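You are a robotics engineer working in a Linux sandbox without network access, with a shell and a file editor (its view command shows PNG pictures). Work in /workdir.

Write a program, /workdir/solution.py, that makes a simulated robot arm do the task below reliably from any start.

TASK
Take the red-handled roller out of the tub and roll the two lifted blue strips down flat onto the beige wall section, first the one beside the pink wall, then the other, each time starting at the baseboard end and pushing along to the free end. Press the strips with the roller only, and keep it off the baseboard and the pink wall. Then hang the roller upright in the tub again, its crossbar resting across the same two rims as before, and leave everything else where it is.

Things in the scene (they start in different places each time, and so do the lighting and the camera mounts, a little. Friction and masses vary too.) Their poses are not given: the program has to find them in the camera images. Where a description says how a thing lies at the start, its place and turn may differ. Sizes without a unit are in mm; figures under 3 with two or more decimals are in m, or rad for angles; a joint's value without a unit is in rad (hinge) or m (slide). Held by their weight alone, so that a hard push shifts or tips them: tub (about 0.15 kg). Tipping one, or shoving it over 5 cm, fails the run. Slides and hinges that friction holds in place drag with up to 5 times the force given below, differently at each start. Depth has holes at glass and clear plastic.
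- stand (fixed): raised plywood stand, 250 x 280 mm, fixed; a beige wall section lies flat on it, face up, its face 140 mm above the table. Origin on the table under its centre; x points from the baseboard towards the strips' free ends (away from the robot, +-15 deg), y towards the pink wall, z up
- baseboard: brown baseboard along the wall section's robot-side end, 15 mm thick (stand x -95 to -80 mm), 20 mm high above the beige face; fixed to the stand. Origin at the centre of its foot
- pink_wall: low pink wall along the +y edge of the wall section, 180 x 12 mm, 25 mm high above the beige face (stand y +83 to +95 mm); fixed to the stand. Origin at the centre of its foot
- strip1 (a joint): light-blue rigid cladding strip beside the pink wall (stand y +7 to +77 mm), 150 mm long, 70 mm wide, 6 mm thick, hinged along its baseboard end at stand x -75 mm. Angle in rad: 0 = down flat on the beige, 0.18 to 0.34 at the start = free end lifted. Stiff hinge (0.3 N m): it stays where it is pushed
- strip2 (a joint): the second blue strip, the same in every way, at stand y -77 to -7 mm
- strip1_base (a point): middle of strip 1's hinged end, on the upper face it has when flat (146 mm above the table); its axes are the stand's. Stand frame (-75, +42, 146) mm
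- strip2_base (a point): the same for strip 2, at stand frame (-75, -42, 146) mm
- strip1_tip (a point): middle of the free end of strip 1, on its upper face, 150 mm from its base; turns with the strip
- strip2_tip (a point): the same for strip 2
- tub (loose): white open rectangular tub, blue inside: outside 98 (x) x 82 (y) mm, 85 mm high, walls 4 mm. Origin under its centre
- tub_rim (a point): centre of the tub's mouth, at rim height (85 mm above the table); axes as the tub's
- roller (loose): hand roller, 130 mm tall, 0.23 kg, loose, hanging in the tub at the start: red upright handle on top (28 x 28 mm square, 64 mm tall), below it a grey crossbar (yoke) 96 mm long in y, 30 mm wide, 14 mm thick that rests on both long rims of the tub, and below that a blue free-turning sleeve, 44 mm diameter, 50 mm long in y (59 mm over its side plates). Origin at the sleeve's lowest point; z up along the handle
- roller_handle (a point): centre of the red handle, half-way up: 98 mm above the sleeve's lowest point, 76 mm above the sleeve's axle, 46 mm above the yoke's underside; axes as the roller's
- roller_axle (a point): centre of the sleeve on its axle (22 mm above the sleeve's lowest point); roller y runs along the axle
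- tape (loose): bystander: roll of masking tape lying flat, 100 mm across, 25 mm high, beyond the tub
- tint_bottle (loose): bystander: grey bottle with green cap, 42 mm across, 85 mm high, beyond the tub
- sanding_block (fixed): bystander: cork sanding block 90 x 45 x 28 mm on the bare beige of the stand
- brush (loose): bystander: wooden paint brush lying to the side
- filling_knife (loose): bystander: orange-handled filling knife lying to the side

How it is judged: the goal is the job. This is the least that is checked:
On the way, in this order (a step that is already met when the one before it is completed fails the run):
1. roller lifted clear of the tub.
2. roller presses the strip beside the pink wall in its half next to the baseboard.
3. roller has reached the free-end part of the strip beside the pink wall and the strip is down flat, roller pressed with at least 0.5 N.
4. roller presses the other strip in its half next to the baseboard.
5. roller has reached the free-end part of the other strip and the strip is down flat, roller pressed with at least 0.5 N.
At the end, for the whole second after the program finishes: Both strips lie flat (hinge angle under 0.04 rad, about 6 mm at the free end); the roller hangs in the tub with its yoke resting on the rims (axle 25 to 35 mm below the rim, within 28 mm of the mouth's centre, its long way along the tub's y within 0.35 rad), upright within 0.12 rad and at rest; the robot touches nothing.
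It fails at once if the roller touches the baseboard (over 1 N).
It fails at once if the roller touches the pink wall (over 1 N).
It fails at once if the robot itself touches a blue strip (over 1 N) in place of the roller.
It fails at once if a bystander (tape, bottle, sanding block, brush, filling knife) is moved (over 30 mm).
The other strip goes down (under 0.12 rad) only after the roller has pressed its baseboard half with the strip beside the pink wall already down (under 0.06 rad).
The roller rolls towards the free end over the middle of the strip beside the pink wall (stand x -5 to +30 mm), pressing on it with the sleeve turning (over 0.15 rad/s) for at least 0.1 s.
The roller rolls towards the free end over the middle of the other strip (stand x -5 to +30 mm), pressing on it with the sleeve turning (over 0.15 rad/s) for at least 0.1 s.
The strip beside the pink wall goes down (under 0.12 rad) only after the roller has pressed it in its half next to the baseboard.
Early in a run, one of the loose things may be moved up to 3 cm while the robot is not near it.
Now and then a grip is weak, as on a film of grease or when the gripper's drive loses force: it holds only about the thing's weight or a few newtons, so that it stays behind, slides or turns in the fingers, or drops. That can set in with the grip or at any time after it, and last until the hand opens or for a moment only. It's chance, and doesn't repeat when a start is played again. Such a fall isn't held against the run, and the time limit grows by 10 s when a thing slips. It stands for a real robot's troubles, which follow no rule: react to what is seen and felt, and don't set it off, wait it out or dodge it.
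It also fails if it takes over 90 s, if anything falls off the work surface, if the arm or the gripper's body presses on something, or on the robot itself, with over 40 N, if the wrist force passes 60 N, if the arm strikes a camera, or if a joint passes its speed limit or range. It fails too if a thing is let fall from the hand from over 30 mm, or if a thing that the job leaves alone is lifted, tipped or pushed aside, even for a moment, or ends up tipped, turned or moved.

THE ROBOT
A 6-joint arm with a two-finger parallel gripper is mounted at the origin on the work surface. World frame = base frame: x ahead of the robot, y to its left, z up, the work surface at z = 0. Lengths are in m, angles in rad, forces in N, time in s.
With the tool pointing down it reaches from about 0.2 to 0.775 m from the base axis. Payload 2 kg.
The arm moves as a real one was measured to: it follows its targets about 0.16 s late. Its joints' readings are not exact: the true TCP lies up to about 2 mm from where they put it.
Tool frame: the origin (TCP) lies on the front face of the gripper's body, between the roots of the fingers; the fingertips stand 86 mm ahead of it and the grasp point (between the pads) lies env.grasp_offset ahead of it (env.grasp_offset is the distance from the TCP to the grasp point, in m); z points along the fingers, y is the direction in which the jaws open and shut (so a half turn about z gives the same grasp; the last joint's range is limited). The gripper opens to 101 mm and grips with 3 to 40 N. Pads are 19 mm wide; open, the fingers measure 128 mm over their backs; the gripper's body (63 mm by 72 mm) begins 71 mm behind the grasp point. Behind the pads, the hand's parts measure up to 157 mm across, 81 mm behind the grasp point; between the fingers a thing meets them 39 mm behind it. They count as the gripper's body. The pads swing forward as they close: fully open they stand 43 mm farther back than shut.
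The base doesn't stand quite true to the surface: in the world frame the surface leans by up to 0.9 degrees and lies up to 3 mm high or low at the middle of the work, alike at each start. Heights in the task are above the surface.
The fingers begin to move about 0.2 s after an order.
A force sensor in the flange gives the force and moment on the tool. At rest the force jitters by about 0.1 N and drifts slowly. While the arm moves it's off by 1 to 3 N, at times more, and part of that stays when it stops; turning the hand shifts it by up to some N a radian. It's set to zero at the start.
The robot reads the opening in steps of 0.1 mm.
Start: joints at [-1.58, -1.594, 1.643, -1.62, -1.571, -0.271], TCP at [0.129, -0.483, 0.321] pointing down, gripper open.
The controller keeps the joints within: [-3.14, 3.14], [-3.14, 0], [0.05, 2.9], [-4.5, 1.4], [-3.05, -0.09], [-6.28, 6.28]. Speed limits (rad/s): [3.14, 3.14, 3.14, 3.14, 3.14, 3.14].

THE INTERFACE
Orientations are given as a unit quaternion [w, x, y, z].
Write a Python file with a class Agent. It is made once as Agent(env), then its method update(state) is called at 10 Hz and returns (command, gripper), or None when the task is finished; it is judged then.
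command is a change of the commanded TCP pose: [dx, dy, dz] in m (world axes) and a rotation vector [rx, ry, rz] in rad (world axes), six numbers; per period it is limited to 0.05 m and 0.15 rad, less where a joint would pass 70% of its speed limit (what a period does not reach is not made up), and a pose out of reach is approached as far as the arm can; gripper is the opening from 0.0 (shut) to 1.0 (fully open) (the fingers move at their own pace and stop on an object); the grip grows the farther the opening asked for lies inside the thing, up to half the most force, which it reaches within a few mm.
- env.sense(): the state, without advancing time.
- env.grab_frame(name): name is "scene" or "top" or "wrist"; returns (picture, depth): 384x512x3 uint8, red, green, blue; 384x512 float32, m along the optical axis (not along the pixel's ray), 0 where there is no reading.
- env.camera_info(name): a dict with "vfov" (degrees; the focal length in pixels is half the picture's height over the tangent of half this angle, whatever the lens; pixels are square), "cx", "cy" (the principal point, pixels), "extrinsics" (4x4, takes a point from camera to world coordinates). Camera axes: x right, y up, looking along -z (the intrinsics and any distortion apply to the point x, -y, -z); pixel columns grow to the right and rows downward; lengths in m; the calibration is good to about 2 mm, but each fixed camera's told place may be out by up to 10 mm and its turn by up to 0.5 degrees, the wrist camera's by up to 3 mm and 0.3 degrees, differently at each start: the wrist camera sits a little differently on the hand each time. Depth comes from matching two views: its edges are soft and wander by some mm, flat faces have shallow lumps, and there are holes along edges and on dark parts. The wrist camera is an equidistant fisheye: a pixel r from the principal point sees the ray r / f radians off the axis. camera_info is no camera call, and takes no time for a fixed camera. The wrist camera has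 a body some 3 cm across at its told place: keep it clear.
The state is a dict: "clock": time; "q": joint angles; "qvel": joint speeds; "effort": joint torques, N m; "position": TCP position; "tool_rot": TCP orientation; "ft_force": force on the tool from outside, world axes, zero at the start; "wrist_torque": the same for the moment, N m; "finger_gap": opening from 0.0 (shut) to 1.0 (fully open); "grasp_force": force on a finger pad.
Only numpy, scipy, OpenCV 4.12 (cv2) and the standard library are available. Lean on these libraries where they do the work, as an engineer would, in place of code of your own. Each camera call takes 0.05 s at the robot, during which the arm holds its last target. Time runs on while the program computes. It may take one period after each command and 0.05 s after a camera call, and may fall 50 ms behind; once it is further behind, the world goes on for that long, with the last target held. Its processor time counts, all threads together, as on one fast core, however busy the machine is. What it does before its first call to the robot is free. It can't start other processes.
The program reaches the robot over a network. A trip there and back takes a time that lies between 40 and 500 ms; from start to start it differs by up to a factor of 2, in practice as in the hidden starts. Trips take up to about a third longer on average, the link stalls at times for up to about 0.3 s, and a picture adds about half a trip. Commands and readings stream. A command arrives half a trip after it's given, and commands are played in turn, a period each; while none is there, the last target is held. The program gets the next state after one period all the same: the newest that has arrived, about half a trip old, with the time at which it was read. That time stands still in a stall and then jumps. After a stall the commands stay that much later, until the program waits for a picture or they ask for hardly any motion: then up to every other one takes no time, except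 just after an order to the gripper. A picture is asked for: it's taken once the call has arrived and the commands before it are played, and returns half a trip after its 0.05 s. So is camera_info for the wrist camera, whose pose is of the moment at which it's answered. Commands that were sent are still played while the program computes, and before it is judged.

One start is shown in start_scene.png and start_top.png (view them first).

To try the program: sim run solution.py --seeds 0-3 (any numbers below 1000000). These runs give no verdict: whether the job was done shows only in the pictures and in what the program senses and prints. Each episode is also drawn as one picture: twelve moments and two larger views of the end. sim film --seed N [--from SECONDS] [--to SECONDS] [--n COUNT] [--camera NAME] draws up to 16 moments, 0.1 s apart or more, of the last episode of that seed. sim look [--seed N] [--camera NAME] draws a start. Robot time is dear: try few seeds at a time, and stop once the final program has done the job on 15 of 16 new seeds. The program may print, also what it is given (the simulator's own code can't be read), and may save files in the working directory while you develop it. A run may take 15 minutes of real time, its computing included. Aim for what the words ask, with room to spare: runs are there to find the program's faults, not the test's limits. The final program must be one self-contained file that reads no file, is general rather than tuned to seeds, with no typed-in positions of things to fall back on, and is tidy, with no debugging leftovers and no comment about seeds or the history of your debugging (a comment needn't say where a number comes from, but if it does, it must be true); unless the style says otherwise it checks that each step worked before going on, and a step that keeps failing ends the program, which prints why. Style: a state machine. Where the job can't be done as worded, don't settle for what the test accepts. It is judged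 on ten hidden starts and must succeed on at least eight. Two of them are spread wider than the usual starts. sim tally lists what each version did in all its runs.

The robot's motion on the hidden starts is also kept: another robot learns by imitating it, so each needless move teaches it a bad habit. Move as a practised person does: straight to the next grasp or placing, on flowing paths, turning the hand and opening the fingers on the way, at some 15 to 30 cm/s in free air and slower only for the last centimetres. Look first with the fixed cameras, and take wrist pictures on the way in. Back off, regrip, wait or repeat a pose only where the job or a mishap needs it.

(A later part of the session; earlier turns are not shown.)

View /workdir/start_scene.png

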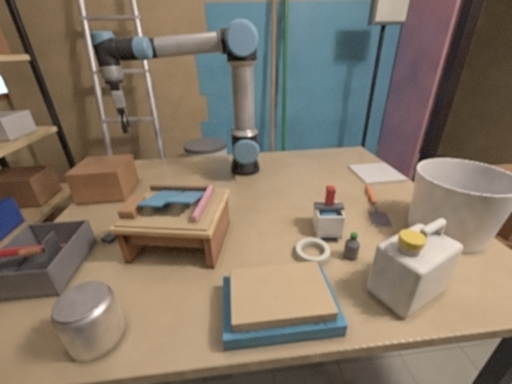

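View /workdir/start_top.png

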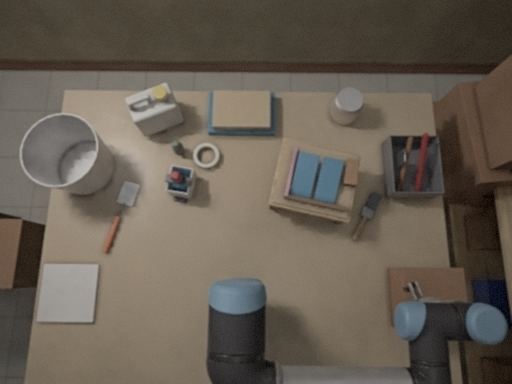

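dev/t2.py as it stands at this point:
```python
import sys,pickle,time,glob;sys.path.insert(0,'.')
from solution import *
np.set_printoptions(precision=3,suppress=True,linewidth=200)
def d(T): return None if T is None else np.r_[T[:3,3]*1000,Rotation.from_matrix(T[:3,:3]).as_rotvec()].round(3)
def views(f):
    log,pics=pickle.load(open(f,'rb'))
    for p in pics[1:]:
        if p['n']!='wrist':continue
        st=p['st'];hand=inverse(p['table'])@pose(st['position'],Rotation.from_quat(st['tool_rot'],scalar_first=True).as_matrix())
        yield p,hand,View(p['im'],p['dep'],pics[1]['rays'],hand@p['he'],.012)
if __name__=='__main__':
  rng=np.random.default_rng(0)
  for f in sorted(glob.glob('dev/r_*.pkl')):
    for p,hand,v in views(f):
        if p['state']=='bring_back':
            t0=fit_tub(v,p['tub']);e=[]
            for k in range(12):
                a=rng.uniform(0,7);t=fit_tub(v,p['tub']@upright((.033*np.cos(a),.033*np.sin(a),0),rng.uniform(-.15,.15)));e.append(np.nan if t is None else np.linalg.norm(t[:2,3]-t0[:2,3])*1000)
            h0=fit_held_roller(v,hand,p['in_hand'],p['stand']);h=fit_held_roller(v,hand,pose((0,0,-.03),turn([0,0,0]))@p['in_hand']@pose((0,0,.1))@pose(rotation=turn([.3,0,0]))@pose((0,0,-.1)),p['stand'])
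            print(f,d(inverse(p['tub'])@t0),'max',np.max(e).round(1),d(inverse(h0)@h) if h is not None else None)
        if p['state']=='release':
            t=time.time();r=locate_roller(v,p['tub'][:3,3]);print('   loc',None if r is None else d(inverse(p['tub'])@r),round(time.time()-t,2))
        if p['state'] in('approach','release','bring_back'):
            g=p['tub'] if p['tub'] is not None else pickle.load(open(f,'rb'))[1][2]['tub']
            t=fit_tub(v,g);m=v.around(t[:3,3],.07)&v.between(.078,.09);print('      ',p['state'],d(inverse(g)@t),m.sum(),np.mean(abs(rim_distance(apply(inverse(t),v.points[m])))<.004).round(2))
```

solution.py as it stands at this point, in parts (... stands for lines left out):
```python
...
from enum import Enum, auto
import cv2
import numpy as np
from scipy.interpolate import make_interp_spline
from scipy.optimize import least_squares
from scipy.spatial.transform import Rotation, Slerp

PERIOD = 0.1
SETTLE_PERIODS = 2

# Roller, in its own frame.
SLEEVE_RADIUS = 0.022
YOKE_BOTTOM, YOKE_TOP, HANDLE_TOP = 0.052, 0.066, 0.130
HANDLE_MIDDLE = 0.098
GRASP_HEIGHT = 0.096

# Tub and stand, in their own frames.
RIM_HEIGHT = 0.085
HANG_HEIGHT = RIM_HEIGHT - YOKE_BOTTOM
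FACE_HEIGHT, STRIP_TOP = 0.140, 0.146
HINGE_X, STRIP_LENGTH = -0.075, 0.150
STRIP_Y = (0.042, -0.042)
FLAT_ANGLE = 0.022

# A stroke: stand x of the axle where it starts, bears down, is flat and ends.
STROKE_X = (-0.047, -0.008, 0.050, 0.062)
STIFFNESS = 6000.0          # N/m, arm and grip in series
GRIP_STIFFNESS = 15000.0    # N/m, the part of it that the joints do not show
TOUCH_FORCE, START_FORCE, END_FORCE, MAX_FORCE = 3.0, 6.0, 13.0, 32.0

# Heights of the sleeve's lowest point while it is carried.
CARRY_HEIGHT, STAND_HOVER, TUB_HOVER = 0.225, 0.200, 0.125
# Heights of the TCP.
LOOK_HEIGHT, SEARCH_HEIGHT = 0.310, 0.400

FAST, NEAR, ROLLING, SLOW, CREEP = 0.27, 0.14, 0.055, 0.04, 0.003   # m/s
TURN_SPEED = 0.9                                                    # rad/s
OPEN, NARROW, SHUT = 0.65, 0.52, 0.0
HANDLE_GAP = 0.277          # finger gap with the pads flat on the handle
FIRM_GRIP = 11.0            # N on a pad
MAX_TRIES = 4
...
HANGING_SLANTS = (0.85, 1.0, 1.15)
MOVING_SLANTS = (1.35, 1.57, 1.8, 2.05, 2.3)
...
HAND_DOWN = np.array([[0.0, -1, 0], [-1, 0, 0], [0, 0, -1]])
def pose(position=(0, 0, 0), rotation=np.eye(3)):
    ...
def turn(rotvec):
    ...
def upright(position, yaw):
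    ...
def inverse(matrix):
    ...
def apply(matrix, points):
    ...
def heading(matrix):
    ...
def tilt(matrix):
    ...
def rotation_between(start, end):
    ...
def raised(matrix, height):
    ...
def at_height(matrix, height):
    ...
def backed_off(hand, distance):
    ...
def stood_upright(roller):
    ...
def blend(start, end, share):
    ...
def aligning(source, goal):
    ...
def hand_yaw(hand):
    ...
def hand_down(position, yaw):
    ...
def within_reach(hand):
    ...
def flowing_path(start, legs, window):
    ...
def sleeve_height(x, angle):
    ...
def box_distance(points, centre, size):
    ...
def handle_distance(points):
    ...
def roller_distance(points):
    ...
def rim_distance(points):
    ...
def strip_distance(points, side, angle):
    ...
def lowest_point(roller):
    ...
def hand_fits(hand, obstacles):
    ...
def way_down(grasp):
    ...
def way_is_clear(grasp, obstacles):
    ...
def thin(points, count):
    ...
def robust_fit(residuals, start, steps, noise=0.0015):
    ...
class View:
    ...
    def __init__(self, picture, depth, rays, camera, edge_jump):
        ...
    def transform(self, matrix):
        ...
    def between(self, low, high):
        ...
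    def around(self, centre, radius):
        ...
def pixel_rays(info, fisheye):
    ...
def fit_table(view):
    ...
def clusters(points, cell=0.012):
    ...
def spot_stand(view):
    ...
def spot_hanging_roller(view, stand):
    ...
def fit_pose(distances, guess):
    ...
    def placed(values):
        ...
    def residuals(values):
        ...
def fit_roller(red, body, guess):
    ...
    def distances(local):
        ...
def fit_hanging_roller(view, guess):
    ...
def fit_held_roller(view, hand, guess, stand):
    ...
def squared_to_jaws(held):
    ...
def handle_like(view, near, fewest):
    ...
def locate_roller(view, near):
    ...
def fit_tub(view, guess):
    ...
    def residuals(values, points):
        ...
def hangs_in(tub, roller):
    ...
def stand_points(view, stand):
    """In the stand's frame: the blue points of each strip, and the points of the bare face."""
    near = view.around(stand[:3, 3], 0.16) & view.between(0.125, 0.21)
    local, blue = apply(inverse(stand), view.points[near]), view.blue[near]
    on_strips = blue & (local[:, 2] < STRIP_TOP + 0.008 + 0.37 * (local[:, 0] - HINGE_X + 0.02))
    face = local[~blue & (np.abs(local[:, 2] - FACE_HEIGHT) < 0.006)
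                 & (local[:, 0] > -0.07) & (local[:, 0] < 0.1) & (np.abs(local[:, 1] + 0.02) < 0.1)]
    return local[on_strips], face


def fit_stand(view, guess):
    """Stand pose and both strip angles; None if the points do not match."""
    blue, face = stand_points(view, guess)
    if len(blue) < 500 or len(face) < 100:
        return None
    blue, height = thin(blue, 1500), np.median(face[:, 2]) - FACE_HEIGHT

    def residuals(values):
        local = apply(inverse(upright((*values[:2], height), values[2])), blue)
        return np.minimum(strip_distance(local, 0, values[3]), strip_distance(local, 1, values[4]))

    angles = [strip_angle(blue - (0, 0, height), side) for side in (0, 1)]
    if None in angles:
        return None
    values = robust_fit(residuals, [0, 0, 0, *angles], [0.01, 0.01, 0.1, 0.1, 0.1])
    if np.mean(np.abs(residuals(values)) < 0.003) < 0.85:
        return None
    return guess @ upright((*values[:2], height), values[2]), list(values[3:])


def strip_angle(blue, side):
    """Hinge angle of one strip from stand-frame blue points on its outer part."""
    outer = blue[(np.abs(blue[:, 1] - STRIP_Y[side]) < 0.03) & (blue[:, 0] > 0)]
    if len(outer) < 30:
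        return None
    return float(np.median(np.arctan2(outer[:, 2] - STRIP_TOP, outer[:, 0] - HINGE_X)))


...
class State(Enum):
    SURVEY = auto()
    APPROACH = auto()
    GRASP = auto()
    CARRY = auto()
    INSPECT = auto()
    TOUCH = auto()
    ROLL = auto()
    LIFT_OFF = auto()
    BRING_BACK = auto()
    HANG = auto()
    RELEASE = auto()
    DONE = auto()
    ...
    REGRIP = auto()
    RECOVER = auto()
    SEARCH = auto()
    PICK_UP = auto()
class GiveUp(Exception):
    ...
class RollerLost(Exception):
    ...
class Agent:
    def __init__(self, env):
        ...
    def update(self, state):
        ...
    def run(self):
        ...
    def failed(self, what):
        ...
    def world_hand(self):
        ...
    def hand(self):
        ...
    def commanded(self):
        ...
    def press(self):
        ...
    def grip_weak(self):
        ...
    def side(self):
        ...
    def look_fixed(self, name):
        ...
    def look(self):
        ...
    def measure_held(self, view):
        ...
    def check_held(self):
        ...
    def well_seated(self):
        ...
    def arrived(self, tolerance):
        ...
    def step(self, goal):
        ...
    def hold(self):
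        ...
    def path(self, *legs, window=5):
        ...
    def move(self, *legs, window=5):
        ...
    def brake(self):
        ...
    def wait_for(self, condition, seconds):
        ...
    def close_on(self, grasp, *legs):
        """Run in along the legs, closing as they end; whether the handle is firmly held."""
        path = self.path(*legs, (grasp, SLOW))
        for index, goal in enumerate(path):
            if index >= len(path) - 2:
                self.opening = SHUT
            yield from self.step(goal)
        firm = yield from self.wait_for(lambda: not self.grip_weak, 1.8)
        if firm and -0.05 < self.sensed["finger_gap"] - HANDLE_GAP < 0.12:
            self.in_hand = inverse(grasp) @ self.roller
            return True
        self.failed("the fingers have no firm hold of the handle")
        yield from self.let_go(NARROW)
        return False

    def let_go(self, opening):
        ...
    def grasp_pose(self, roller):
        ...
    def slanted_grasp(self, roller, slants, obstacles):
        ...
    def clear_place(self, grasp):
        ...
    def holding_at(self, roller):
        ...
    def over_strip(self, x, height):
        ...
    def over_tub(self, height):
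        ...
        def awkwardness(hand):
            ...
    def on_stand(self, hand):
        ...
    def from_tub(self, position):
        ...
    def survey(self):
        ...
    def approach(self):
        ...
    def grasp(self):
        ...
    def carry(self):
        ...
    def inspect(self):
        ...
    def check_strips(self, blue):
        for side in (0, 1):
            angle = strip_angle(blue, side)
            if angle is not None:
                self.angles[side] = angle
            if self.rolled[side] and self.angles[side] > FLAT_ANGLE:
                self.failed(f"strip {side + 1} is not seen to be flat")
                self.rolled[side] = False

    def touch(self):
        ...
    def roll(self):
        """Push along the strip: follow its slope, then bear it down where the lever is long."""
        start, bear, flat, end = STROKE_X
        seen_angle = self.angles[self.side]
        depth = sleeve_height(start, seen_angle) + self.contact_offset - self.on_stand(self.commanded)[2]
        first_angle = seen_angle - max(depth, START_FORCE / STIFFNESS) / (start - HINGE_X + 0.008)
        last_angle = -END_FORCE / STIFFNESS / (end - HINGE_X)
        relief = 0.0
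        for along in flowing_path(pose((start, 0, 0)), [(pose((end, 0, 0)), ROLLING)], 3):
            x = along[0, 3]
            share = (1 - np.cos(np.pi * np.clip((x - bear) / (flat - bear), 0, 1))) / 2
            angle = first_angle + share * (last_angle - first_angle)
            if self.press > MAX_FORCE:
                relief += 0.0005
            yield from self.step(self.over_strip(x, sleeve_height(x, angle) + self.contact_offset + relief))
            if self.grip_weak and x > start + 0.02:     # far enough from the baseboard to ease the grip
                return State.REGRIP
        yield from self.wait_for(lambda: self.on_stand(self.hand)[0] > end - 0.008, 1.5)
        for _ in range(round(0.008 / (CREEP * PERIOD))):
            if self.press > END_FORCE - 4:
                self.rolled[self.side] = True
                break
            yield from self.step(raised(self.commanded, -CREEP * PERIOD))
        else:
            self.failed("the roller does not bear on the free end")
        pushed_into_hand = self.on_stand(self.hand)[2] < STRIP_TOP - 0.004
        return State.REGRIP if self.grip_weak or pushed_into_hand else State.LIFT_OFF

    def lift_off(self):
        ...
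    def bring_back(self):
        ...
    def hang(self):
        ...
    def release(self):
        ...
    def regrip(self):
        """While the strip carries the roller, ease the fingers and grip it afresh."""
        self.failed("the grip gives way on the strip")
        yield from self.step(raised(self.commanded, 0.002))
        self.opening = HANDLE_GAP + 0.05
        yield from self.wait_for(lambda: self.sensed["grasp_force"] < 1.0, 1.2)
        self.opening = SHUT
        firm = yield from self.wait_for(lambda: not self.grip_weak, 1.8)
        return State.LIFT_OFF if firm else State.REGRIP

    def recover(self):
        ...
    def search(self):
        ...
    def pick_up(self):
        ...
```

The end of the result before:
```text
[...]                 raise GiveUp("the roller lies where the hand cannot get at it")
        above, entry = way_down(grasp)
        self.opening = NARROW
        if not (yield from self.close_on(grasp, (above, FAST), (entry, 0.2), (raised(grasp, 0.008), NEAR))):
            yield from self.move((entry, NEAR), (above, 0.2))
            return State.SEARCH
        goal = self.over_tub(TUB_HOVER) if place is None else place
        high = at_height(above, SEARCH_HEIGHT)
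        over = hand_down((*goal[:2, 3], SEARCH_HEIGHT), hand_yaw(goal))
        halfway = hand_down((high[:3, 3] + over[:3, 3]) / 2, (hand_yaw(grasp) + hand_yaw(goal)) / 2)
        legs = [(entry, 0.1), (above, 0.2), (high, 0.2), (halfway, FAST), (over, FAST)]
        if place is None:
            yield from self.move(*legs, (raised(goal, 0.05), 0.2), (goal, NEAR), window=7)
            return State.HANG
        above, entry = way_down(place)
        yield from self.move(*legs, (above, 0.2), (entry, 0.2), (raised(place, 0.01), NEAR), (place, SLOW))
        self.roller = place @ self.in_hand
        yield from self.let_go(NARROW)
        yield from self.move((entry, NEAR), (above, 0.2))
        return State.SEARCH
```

```bash
cd /workdir; python3 - <<'E'
s=open('solution.py').read()
def rep(a,b):
    global s
    assert s.count(a)==1,a
    s=s.replace(a,b)
rep('''        pushed_into_hand = self.on_stand(self.hand)[2] < STRIP_TOP - 0.004
''','''        pushed_into_hand = self.on_stand(self.hand)[2] < STRIP_TOP + max(self.contact_offset, -0.002) - 0.0025
''')
rep('''        firm = yield from self.wait_for(lambda: not self.grip_weak, 1.8)
        if firm and''','''        yield from self.wait_for(lambda: self.sensed["grasp_force"] > 2, 1.8)
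        firm = yield from self.wait_for(lambda: not self.grip_weak, 0.4)
        if firm and''')
rep('''        self.opening = HANDLE_GAP + 0.05
        yield from self.wait_for(lambda: self.sensed["grasp_force"] < 1.0, 1.2)
''','''        self.opening = self.sensed["finger_gap"] + 0.05
        yield from self.wait_for(lambda: self.sensed["finger_gap"] > self.opening - 0.015, 1.2)
''')
rep('''    """In the stand's frame: the blue points of each strip, and the points of the bare face."""''','''    """Stand-frame points of the strips, levelled on the bare face, and how high that face is seen."""''')
rep('''    return local[on_strips], face
''','''    height = np.median(face[:, 2]) - FACE_HEIGHT if len(face) > 100 else 0.0
    return local[on_strips] - (0, 0, height), height
''')
rep('''    blue, face = stand_points(view, guess)
    if len(blue) < 500 or len(face) < 100:
        return None
    blue, height = thin(blue, 1500), np.median(face[:, 2]) - FACE_HEIGHT
''','''    blue, height = stand_points(view, guess)
    if len(blue) < 500:
        return None
    blue = thin(blue, 1500)
''')
rep("upright((*values[:2], height), values[2])), blue)","upright((*values[:2], 0), values[2])), blue)")
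rep("strip_angle(blue - (0, 0, height), side)","strip_angle(blue, side)")
rep("FLAT_ANGLE = 0.022","FLAT_ANGLE = 0.028")
rep("SETTLE_PERIODS = 2\n","SETTLE_PERIODS = 2          # before a wrist picture, as the arm lags its targets\n")
rep("STRIP_Y = (0.042, -0.042)\n","STRIP_Y = (0.042, -0.042)   # the strip beside the pink wall comes first\n")
rep("END_FORCE, MAX_FORCE = 3.0, 6.0, 13.0, 32.0\n","END_FORCE, MAX_FORCE = 3.0, 6.0, 13.0, 32.0   # N\n")
open('solution.py','w').write(s)
E
cat > dev/t4.py <<'E'
from t2 import *
for f in sorted(glob.glob('dev/r_*.pkl')):
    o=[]
    for p,hand,v in views(f):
        if p['state']=='inspect':
            b,h=stand_points(v,p['stand']);o.append(np.array([strip_angle(b,0),strip_angle(b,1),h*1000],float).round(3));r=fit_stand(v,p['stand']) if len(o)==1 else 1
            if r is None: print('FAIL')
    print(f[6:10],*o)
E
python3 dev/t4.py; awk 'length>120' solution.py
```

```text
0c39 [0.278 0.228 0.9  ] [-0.002  0.222 -0.28 ] [-0.003 -0.003  0.358]
275c [ 0.315 -0.002  0.32 ] [-0.003 -0.002 -0.47 ] [-0.005 -0.003 -0.651]
39b9
3d75 [ 0.264  0.25  -0.361] [-0.001  0.272 -0.032] [-0.003 -0.002  0.403]
485b [ 0.278  0.328 -2.082] [-0.002  0.295 -0.497] [-0.004 -0.004  0.336]
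4968 [0.315 0.31  0.269] [-0.003  0.298 -0.414] [-0.004 -0.003 -0.629]
4e3d [ 0.3    0.255 -1.071] [ 0.001  0.274 -0.168] [ 0.004 -0.001  0.364]
533a [0.305 0.183 0.544] [-0.002  0.193 -0.265] [-0.004 -0.003 -0.159]
546c [ 0.23   0.197 -2.061] [ 0.207  0.204 -0.106] [-0.001  0.204 -0.198] [ 0.003 -0.003  0.263]
5e9b [ 0.281  0.323 -2.89 ] [ 0.     0.299 -0.628] [-0.001 -0.001  0.089]
73cf [0.286 0.21  0.102] [-0.001  0.213 -0.158] [-0.004 -0.004  0.153]
8280 [ 0.23   0.197 -2.042] [-0.002  0.205 -0.17 ] [ 0.002 -0.003  0.225]
85ce [ 0.311  0.189 -1.007] [-0.001  0.197 -0.049] [-0.001 -0.003  1.013]
8d37
9112 [ 0.249  0.193 -1.836] [ 0.001  0.179 -0.197] [ 0.003 -0.002  0.618]
a1d5 [0.277 0.135 0.915] [-0.002  0.13  -0.299] [-0.002 -0.004  0.313]
a289 [ 0.31   0.218 -2.309] [-0.     0.215 -0.142] [ 0.003 -0.     0.742]
af13 [ 0.31   0.218 -2.325] [ 0.001  0.215 -0.167] [ 0.004 -0.001  0.8  ]
b509 [ 0.331  0.268 -0.389] [-0.001  0.269  0.014] [ 0.001 -0.002  1.042]
cdd1
cfa6 [ 0.249  0.192 -1.748] [ 0.001  0.181 -0.169] [ 0.002 -0.002  0.706]
d3e5 [ 0.215  0.197 -1.257] [ 0.001  0.209 -0.086] [ 0.003 -0.004  0.292]
df9b [ 0.278  0.328 -2.082] [ 0.235  0.295 -0.086] [-0.002  0.296 -0.549] [-0.002 -0.002  0.684]
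f218
        roller = max(options, key=lambda option: np.sum(np.abs(roller_distance(apply(inverse(option), others))) < 0.003))
```

```bash
cd /workdir; python3 - <<'E'
s=open('solution.py').read()
s=s.replace('''        roller = max(options, key=lambda option: np.sum(np.abs(roller_distance(apply(inverse(option), others))) < 0.003))
''','''        support = [np.sum(np.abs(roller_distance(apply(inverse(option), others))) < 0.003) for option in options]
        roller = options[np.argmax(support)]
''')
open('solution.py','w').write(s)
E
sim run solution.py --seeds 100-107
```

```text
seed 100: ran (30.13 s, 0.07 s of it while the program computed)
  peaks (forces smoothed over 0.04 s; joint_speed as a share of its limit): {'wrist_N': 19.27, 'joint_speed': 0.22}
  printed:
    Done: both strips are flat and the roller hangs in the tub.
seed 101: ran (29.83 s, 0.17 s of it while the program computed)
  peaks (forces smoothed over 0.04 s; joint_speed as a share of its limit): {'wrist_N': 18.7, 'joint_speed': 0.28}
  printed:
    Done: both strips are flat and the roller hangs in the tub.
seed 102: ran (28.98 s, 0.23 s of it while the program computed)
  peaks (forces smoothed over 0.04 s; joint_speed as a share of its limit): {'wrist_N': 16.67, 'joint_speed': 0.23}
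  printed:
    Done: both strips are flat and the roller hangs in the tub.
seed 103: ran (31.93 s, 0.15 s of it while the program computed)
  peaks (forces smoothed over 0.04 s; joint_speed as a share of its limit): {'wrist_N': 17.12, 'joint_speed': 0.27}
  printed:
    15.3 s: the grip gives way on the strip.
    Done: both strips are flat and the roller hangs in the tub.
seed 104: ran (29.72 s, 0.12 s of it while the program computed)
  peaks (forces smoothed over 0.04 s; joint_speed as a share of its limit): {'wrist_N': 17.8, 'joint_speed': 0.26}
  printed:
    Done: both strips are flat and the roller hangs in the tub.
seed 105: ran (28.09 s, 0.12 s of it while the program computed)
  peaks (forces smoothed over 0.04 s; joint_speed as a share of its limit): {'wrist_N': 14.91, 'joint_speed': 0.23}
  printed:
    Done: both strips are flat and the roller hangs in the tub.
seed 106: ran (28.08 s, 0.06 s of it while the program computed)
  peaks (forces smoothed over 0.04 s; joint_speed as a share of its limit): {'wrist_N': 16.37, 'joint_speed': 0.33}
  printed:
    Done: both strips are flat and the roller hangs in the tub.
seed 107: ran (29.52 s, 0.12 s of it while the program computed)
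  peaks (forces smoothed over 0.04 s; joint_speed as a share of its limit): {'wrist_N': 14.73, 'joint_speed': 0.24}
  printed:
    Done: both strips are flat and the roller hangs in the tub.
seed 100 drawn, picture: /workdir/pics/film_47_100.png
seed 101 drawn, picture: /workdir/pics/film_47_101.png
seed 102 drawn, picture: /workdir/pics/film_47_102.png
seed 103 drawn, picture: /workdir/pics/film_47_103.png
seed 104 drawn, picture: /workdir/pics/film_47_104.png
seed 105 drawn, picture: /workdir/pics/film_47_105.png
seed 106 drawn, picture: /workdir/pics/film_47_106.png
seed 107 drawn, picture: /workdir/pics/film_47_107.png
8 run
```

```bash
cd /workdir; sim film --seed 103 --from 11 --to 18.5 --n 16 --camera wrist; sim film --seed 100 --from 10.5 --to 22 --n 16 --camera wrist
```

View /workdir/pics/film_47_103.png

```text
picture: /workdir/pics/part_3_103.png
picture: /workdir/pics/part_4_100.png
```

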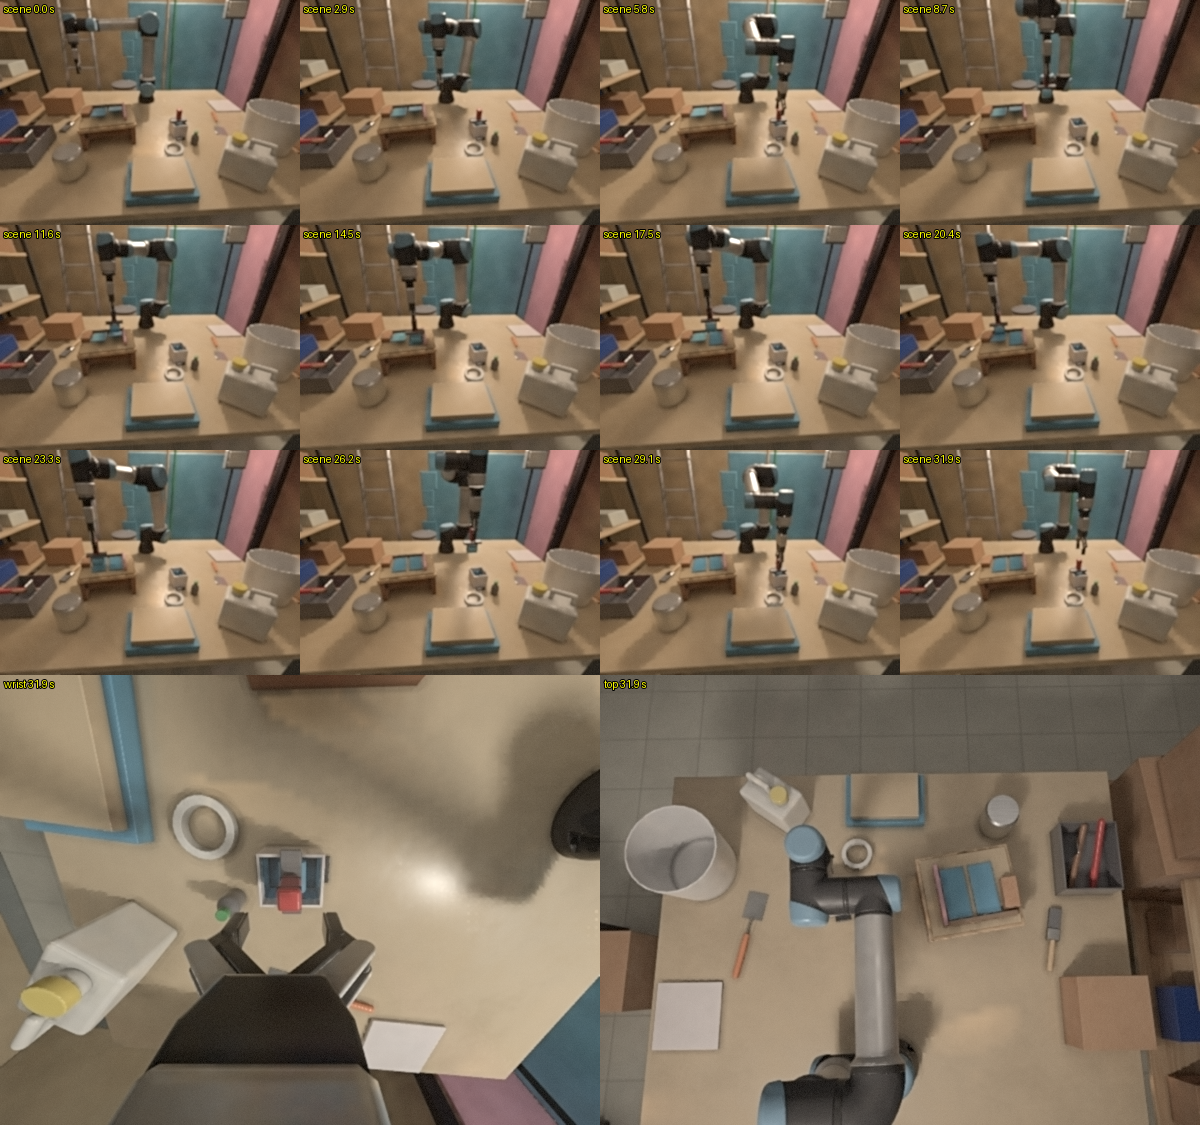

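View /workdir/pics/part_3_103.png

```bash
cd /workdir; sim run solution.py --seeds 108-115 | grep -v drawn
```

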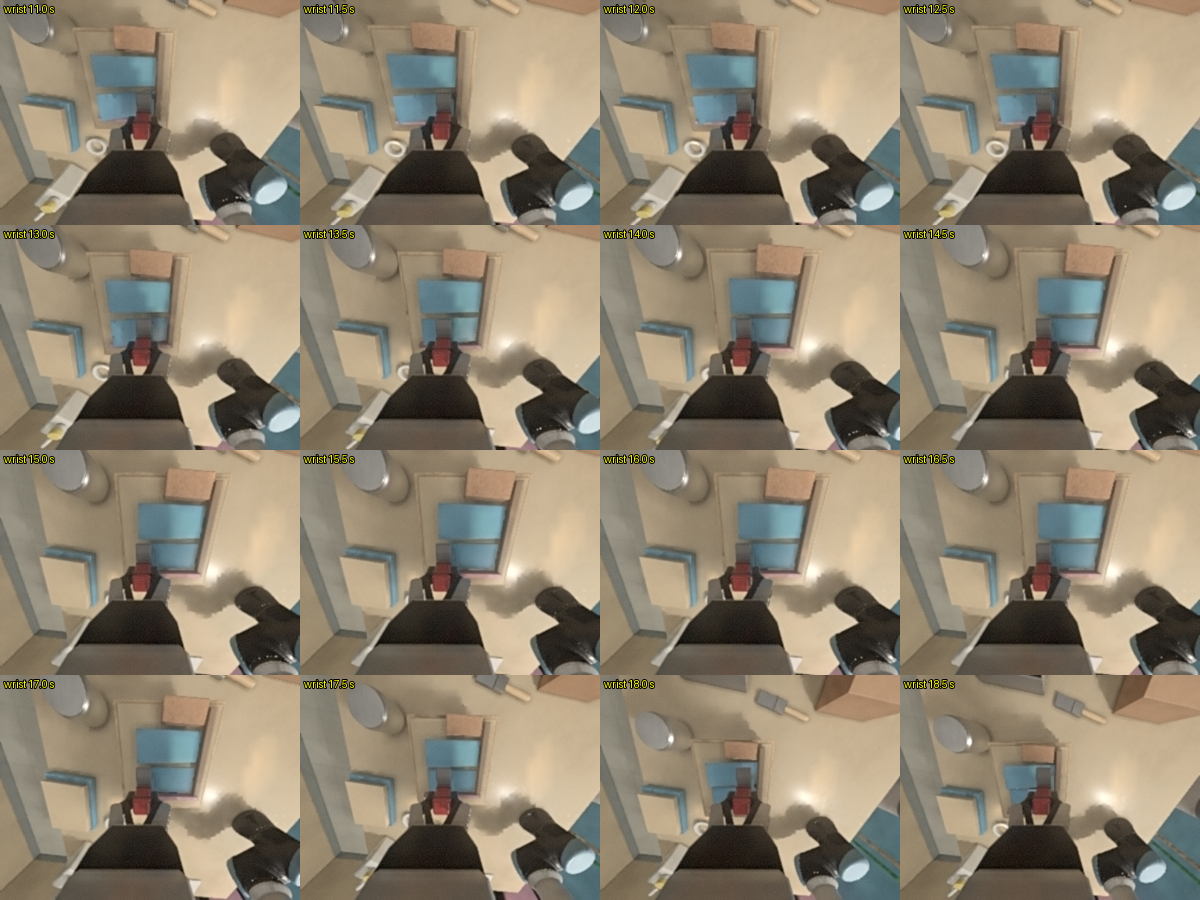

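```text
seed 108: ran (31.4 s, 0.13 s of it while the program computed)
  peaks (forces smoothed over 0.04 s; joint_speed as a share of its limit): {'wrist_N': 16.03, 'joint_speed': 0.23}
  printed:
    Done: both strips are flat and the roller hangs in the tub.
seed 109: ran (29.12 s, 0.12 s of it while the program computed)
  peaks (forces smoothed over 0.04 s; joint_speed as a share of its limit): {'wrist_N': 16.63, 'joint_speed': 0.2}
  printed:
    Done: both strips are flat and the roller hangs in the tub.
seed 110: ran (28.82 s, 0.43 s of it while the program computed)
  peaks (forces smoothed over 0.04 s; joint_speed as a share of its limit): {'wrist_N': 15.15, 'joint_speed': 0.21}
  printed:
    Done: both strips are flat and the roller hangs in the tub.
seed 111: ran (29.27 s, 0.17 s of it while the program computed)
  peaks (forces smoothed over 0.04 s; joint_speed as a share of its limit): {'wrist_N': 15.87, 'joint_speed': 0.23}
  printed:
    Done: both strips are flat and the roller hangs in the tub.
seed 112: ran (29.7 s, 0.12 s of it while the program computed)
  peaks (forces smoothed over 0.04 s; joint_speed as a share of its limit): {'wrist_N': 17.24, 'joint_speed': 0.23}
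  printed:
    Done: both strips are flat and the roller hangs in the tub.
seed 113: ran (28.93 s, 0.11 s of it while the program computed)
  peaks (forces smoothed over 0.04 s; joint_speed as a share of its limit): {'wrist_N': 20.9, 'joint_speed': 0.36}
  printed:
    Done: both strips are flat and the roller hangs in the tub.
seed 114: ran (28.88 s, 0.13 s of it while the program computed)
  peaks (forces smoothed over 0.04 s; joint_speed as a share of its limit): {'wrist_N': 19.58, 'joint_speed': 0.27}
  printed:
    Done: both strips are flat and the roller hangs in the tub.
seed 115: ran (30.61 s, 0.17 s of it while the program computed)
  peaks (forces smoothed over 0.04 s; joint_speed as a share of its limit): {'wrist_N': 18.65, 'joint_speed': 0.3}
  printed:
    Done: both strips are flat and the roller hangs in the tub.
8 run
```

```bash
cd /workdir; cat > dev/t5.py <<'E'
from t2 import *
for f in sorted(glob.glob('dev/r_*.pkl')):
    V=[x for x in views(f) if x[0]['state']=='inspect']
    if len(V)<3: continue
    p,hand,v=V[-1];L=apply(inverse(p['stand']),v.points)
    b=L[(abs(L[:,2]-.160)<.002)&(L[:,0]<-.06)&(L[:,0]>-.11)&(abs(L[:,1])<.06)];w=L[(abs(L[:,2]-.165)<.003)&(L[:,1]>.07)&(L[:,1]<.11)&(abs(L[:,0])<.06)]
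    k=L[(abs(L[:,2]-.168)<.002)&(L[:,1]<-.07)&(L[:,1]>-.14)&(L[:,0]>-.07)&(L[:,0]<.1)]
    print(f[6:10],'baseboard face',(np.percentile(b[:,0],98)*1000).round(1),'pink face',(np.percentile(w[:,1],2)*1000).round(1) if len(w) else None,'block',(np.percentile(k[:,1],99)*1000).round(1))
T=[]
for s in range(100,116):
    im=cv2.imread(sorted(glob.glob(f'pics/film_*_{s}.png'))[-1]);T.append(np.hstack([cv2.resize(im[810:950,220:360],(200,200)),cv2.resize(im[810:980,700:1080],(447,200)),cv2.resize(im[500:620,920:1180],(300,200))]))
cv2.imwrite('dev/o.png',np.vstack([np.hstack(T[i:i+2]) for i in range(0,16,2)]))
E
python3 dev/t5.py; sim tally | tail -20; grep -n -i "seed\|debug\|open(" solution.py
```

View /workdir/dev/o.png

```text
0c39 baseboard face -80.4 pink face 82.5 block -90.5
275c baseboard face -80.6 pink face 80.0 block -91.9
3d75 baseboard face -79.8 pink face 81.1 block -90.8
485b baseboard face -77.9 pink face 81.8 block -89.7
4968 baseboard face -80.7 pink face 79.9 block -92.5
4e3d baseboard face -78.9 pink face 82.0 block -90.1
533a baseboard face -81.6 pink face 82.5 block -91.4
546c baseboard face -76.9 pink face 81.6 block -90.1
5e9b baseboard face -77.9 pink face 82.8 block -89.8
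73cf baseboard face -79.9 pink face 82.1 block -88.9
8280 baseboard face -77.7 pink face 81.1 block -89.4
85ce baseboard face -78.5 pink face 82.0 block -90.6
9112 baseboard face -77.7 pink face 83.0 block -92.1
a1d5 baseboard face -80.0 pink face 83.1 block -90.5
a289 baseboard face -78.1 pink face 82.7 block -89.9
af13 baseboard face -77.7 pink face 82.6 block -89.9
b509 baseboard face -77.7 pink face 82.2 block -89.6
cfa6 baseboard face -78.1 pink face 83.2 block -91.6
d3e5 baseboard face -78.4 pink face 82.1 block -91.1
df9b baseboard face -77.7 pink face 81.5 block -89.7
version 1, dev/cap.py: 10 runs, on seeds 0-9; peak wrist force 0 N, highest fall 0 mm, largest shift of a thing to be left alone 0 mm
version 2, dev/probe.py: 2 runs, on seeds 0-1; peak wrist force 19 N, highest fall 0 mm, largest shift of a thing to be left alone 0 mm
version 3, dev/dbg.py: 12 runs, on seeds 0-11; peak wrist force 25 N, highest fall 0 mm, largest shift of a thing to be left alone 0 mm
version 4, dev/dbg.py: 2 runs, on seeds 6,11; peak wrist force 22 N, highest fall 0 mm, largest shift of a thing to be left alone 0 mm
version 5, dev/dbg.py: 2 runs, on seeds 12-13; peak wrist force 18 N, highest fall 0 mm, largest shift of a thing to be left alone 0 mm
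version 6, dev/dbg.py: 3 runs, on seeds 2,5,9; peak wrist force 22 N, highest fall 179 mm, largest shift of a thing to be left alone 0 mm
version 7, dev/dbg.py: 2 runs, on seeds 12-13; peak wrist force 20 N, highest fall 0 mm, largest shift of a thing to be left alone 0 mm
version 8, dev/dbg.py: 2 runs, on seeds 5,9; peak wrist force 17 N, highest fall 197 mm, largest shift of a thing to be left alone 0 mm
version 9, dev/dbg.py: 2 runs, on seeds 0,8; peak wrist force 60 N, highest fall 55 mm, largest shift of a thing to be left alone 0 mm
version 10, dev/dbg.py: 2 runs, on seeds 0,8; peak wrist force 18 N, highest fall 55 mm, largest shift of a thing to be left alone 0 mm
version 11, solution.py as it stands: 16 runs, on seeds 100-115; peak wrist force 21 N, highest fall 0 mm, largest shift of a thing to be left alone 0 mm
```

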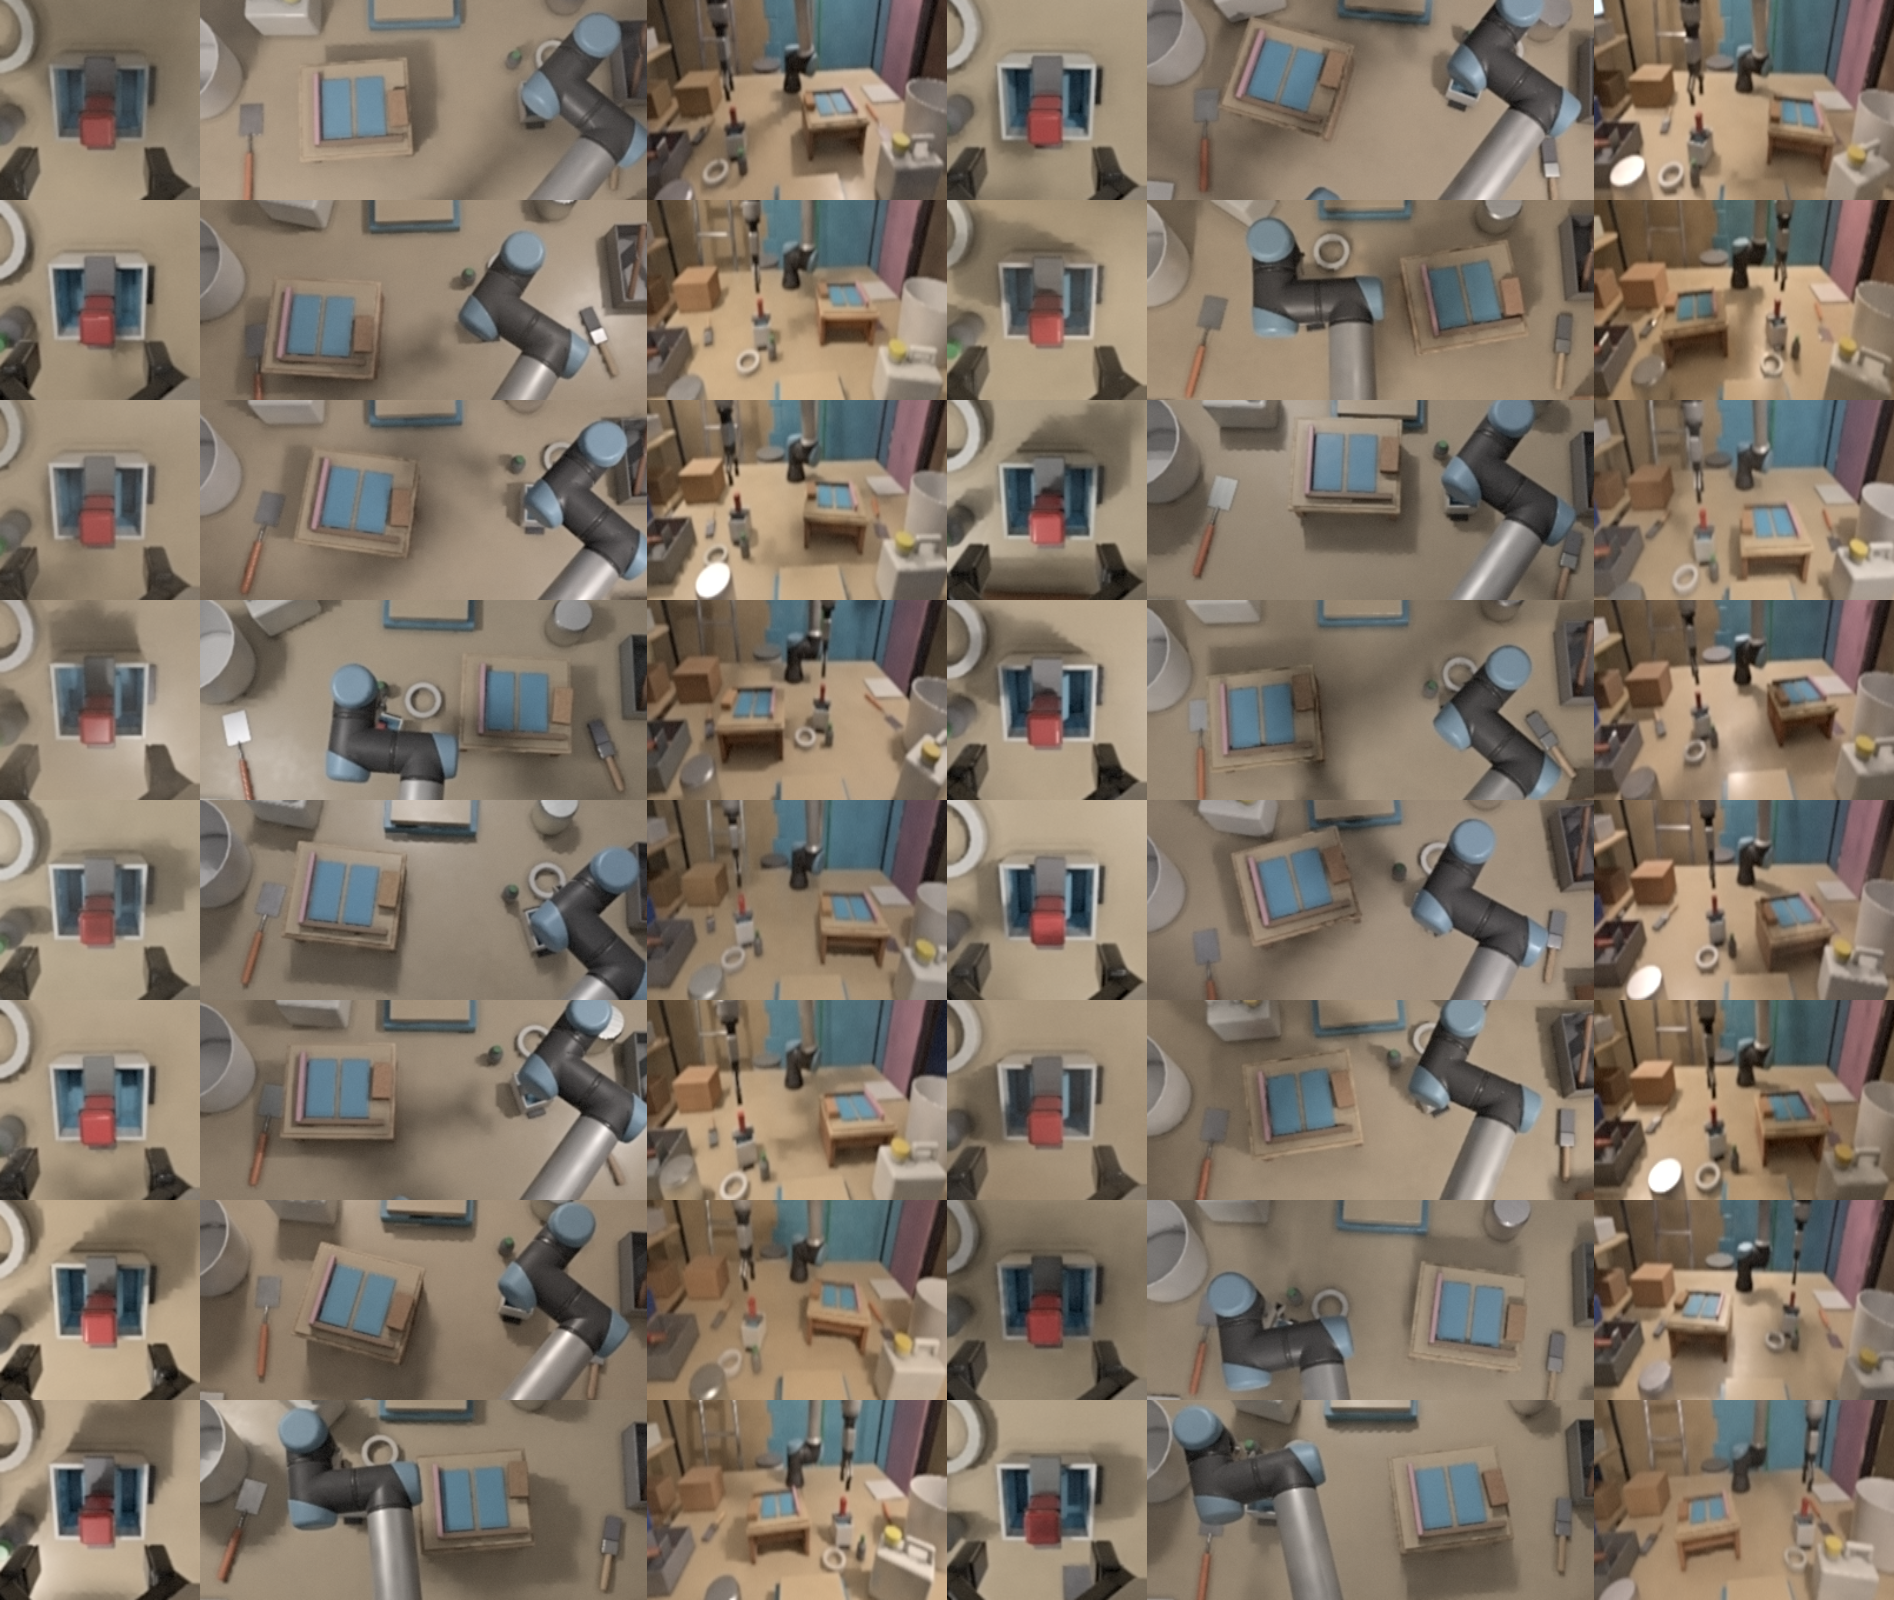

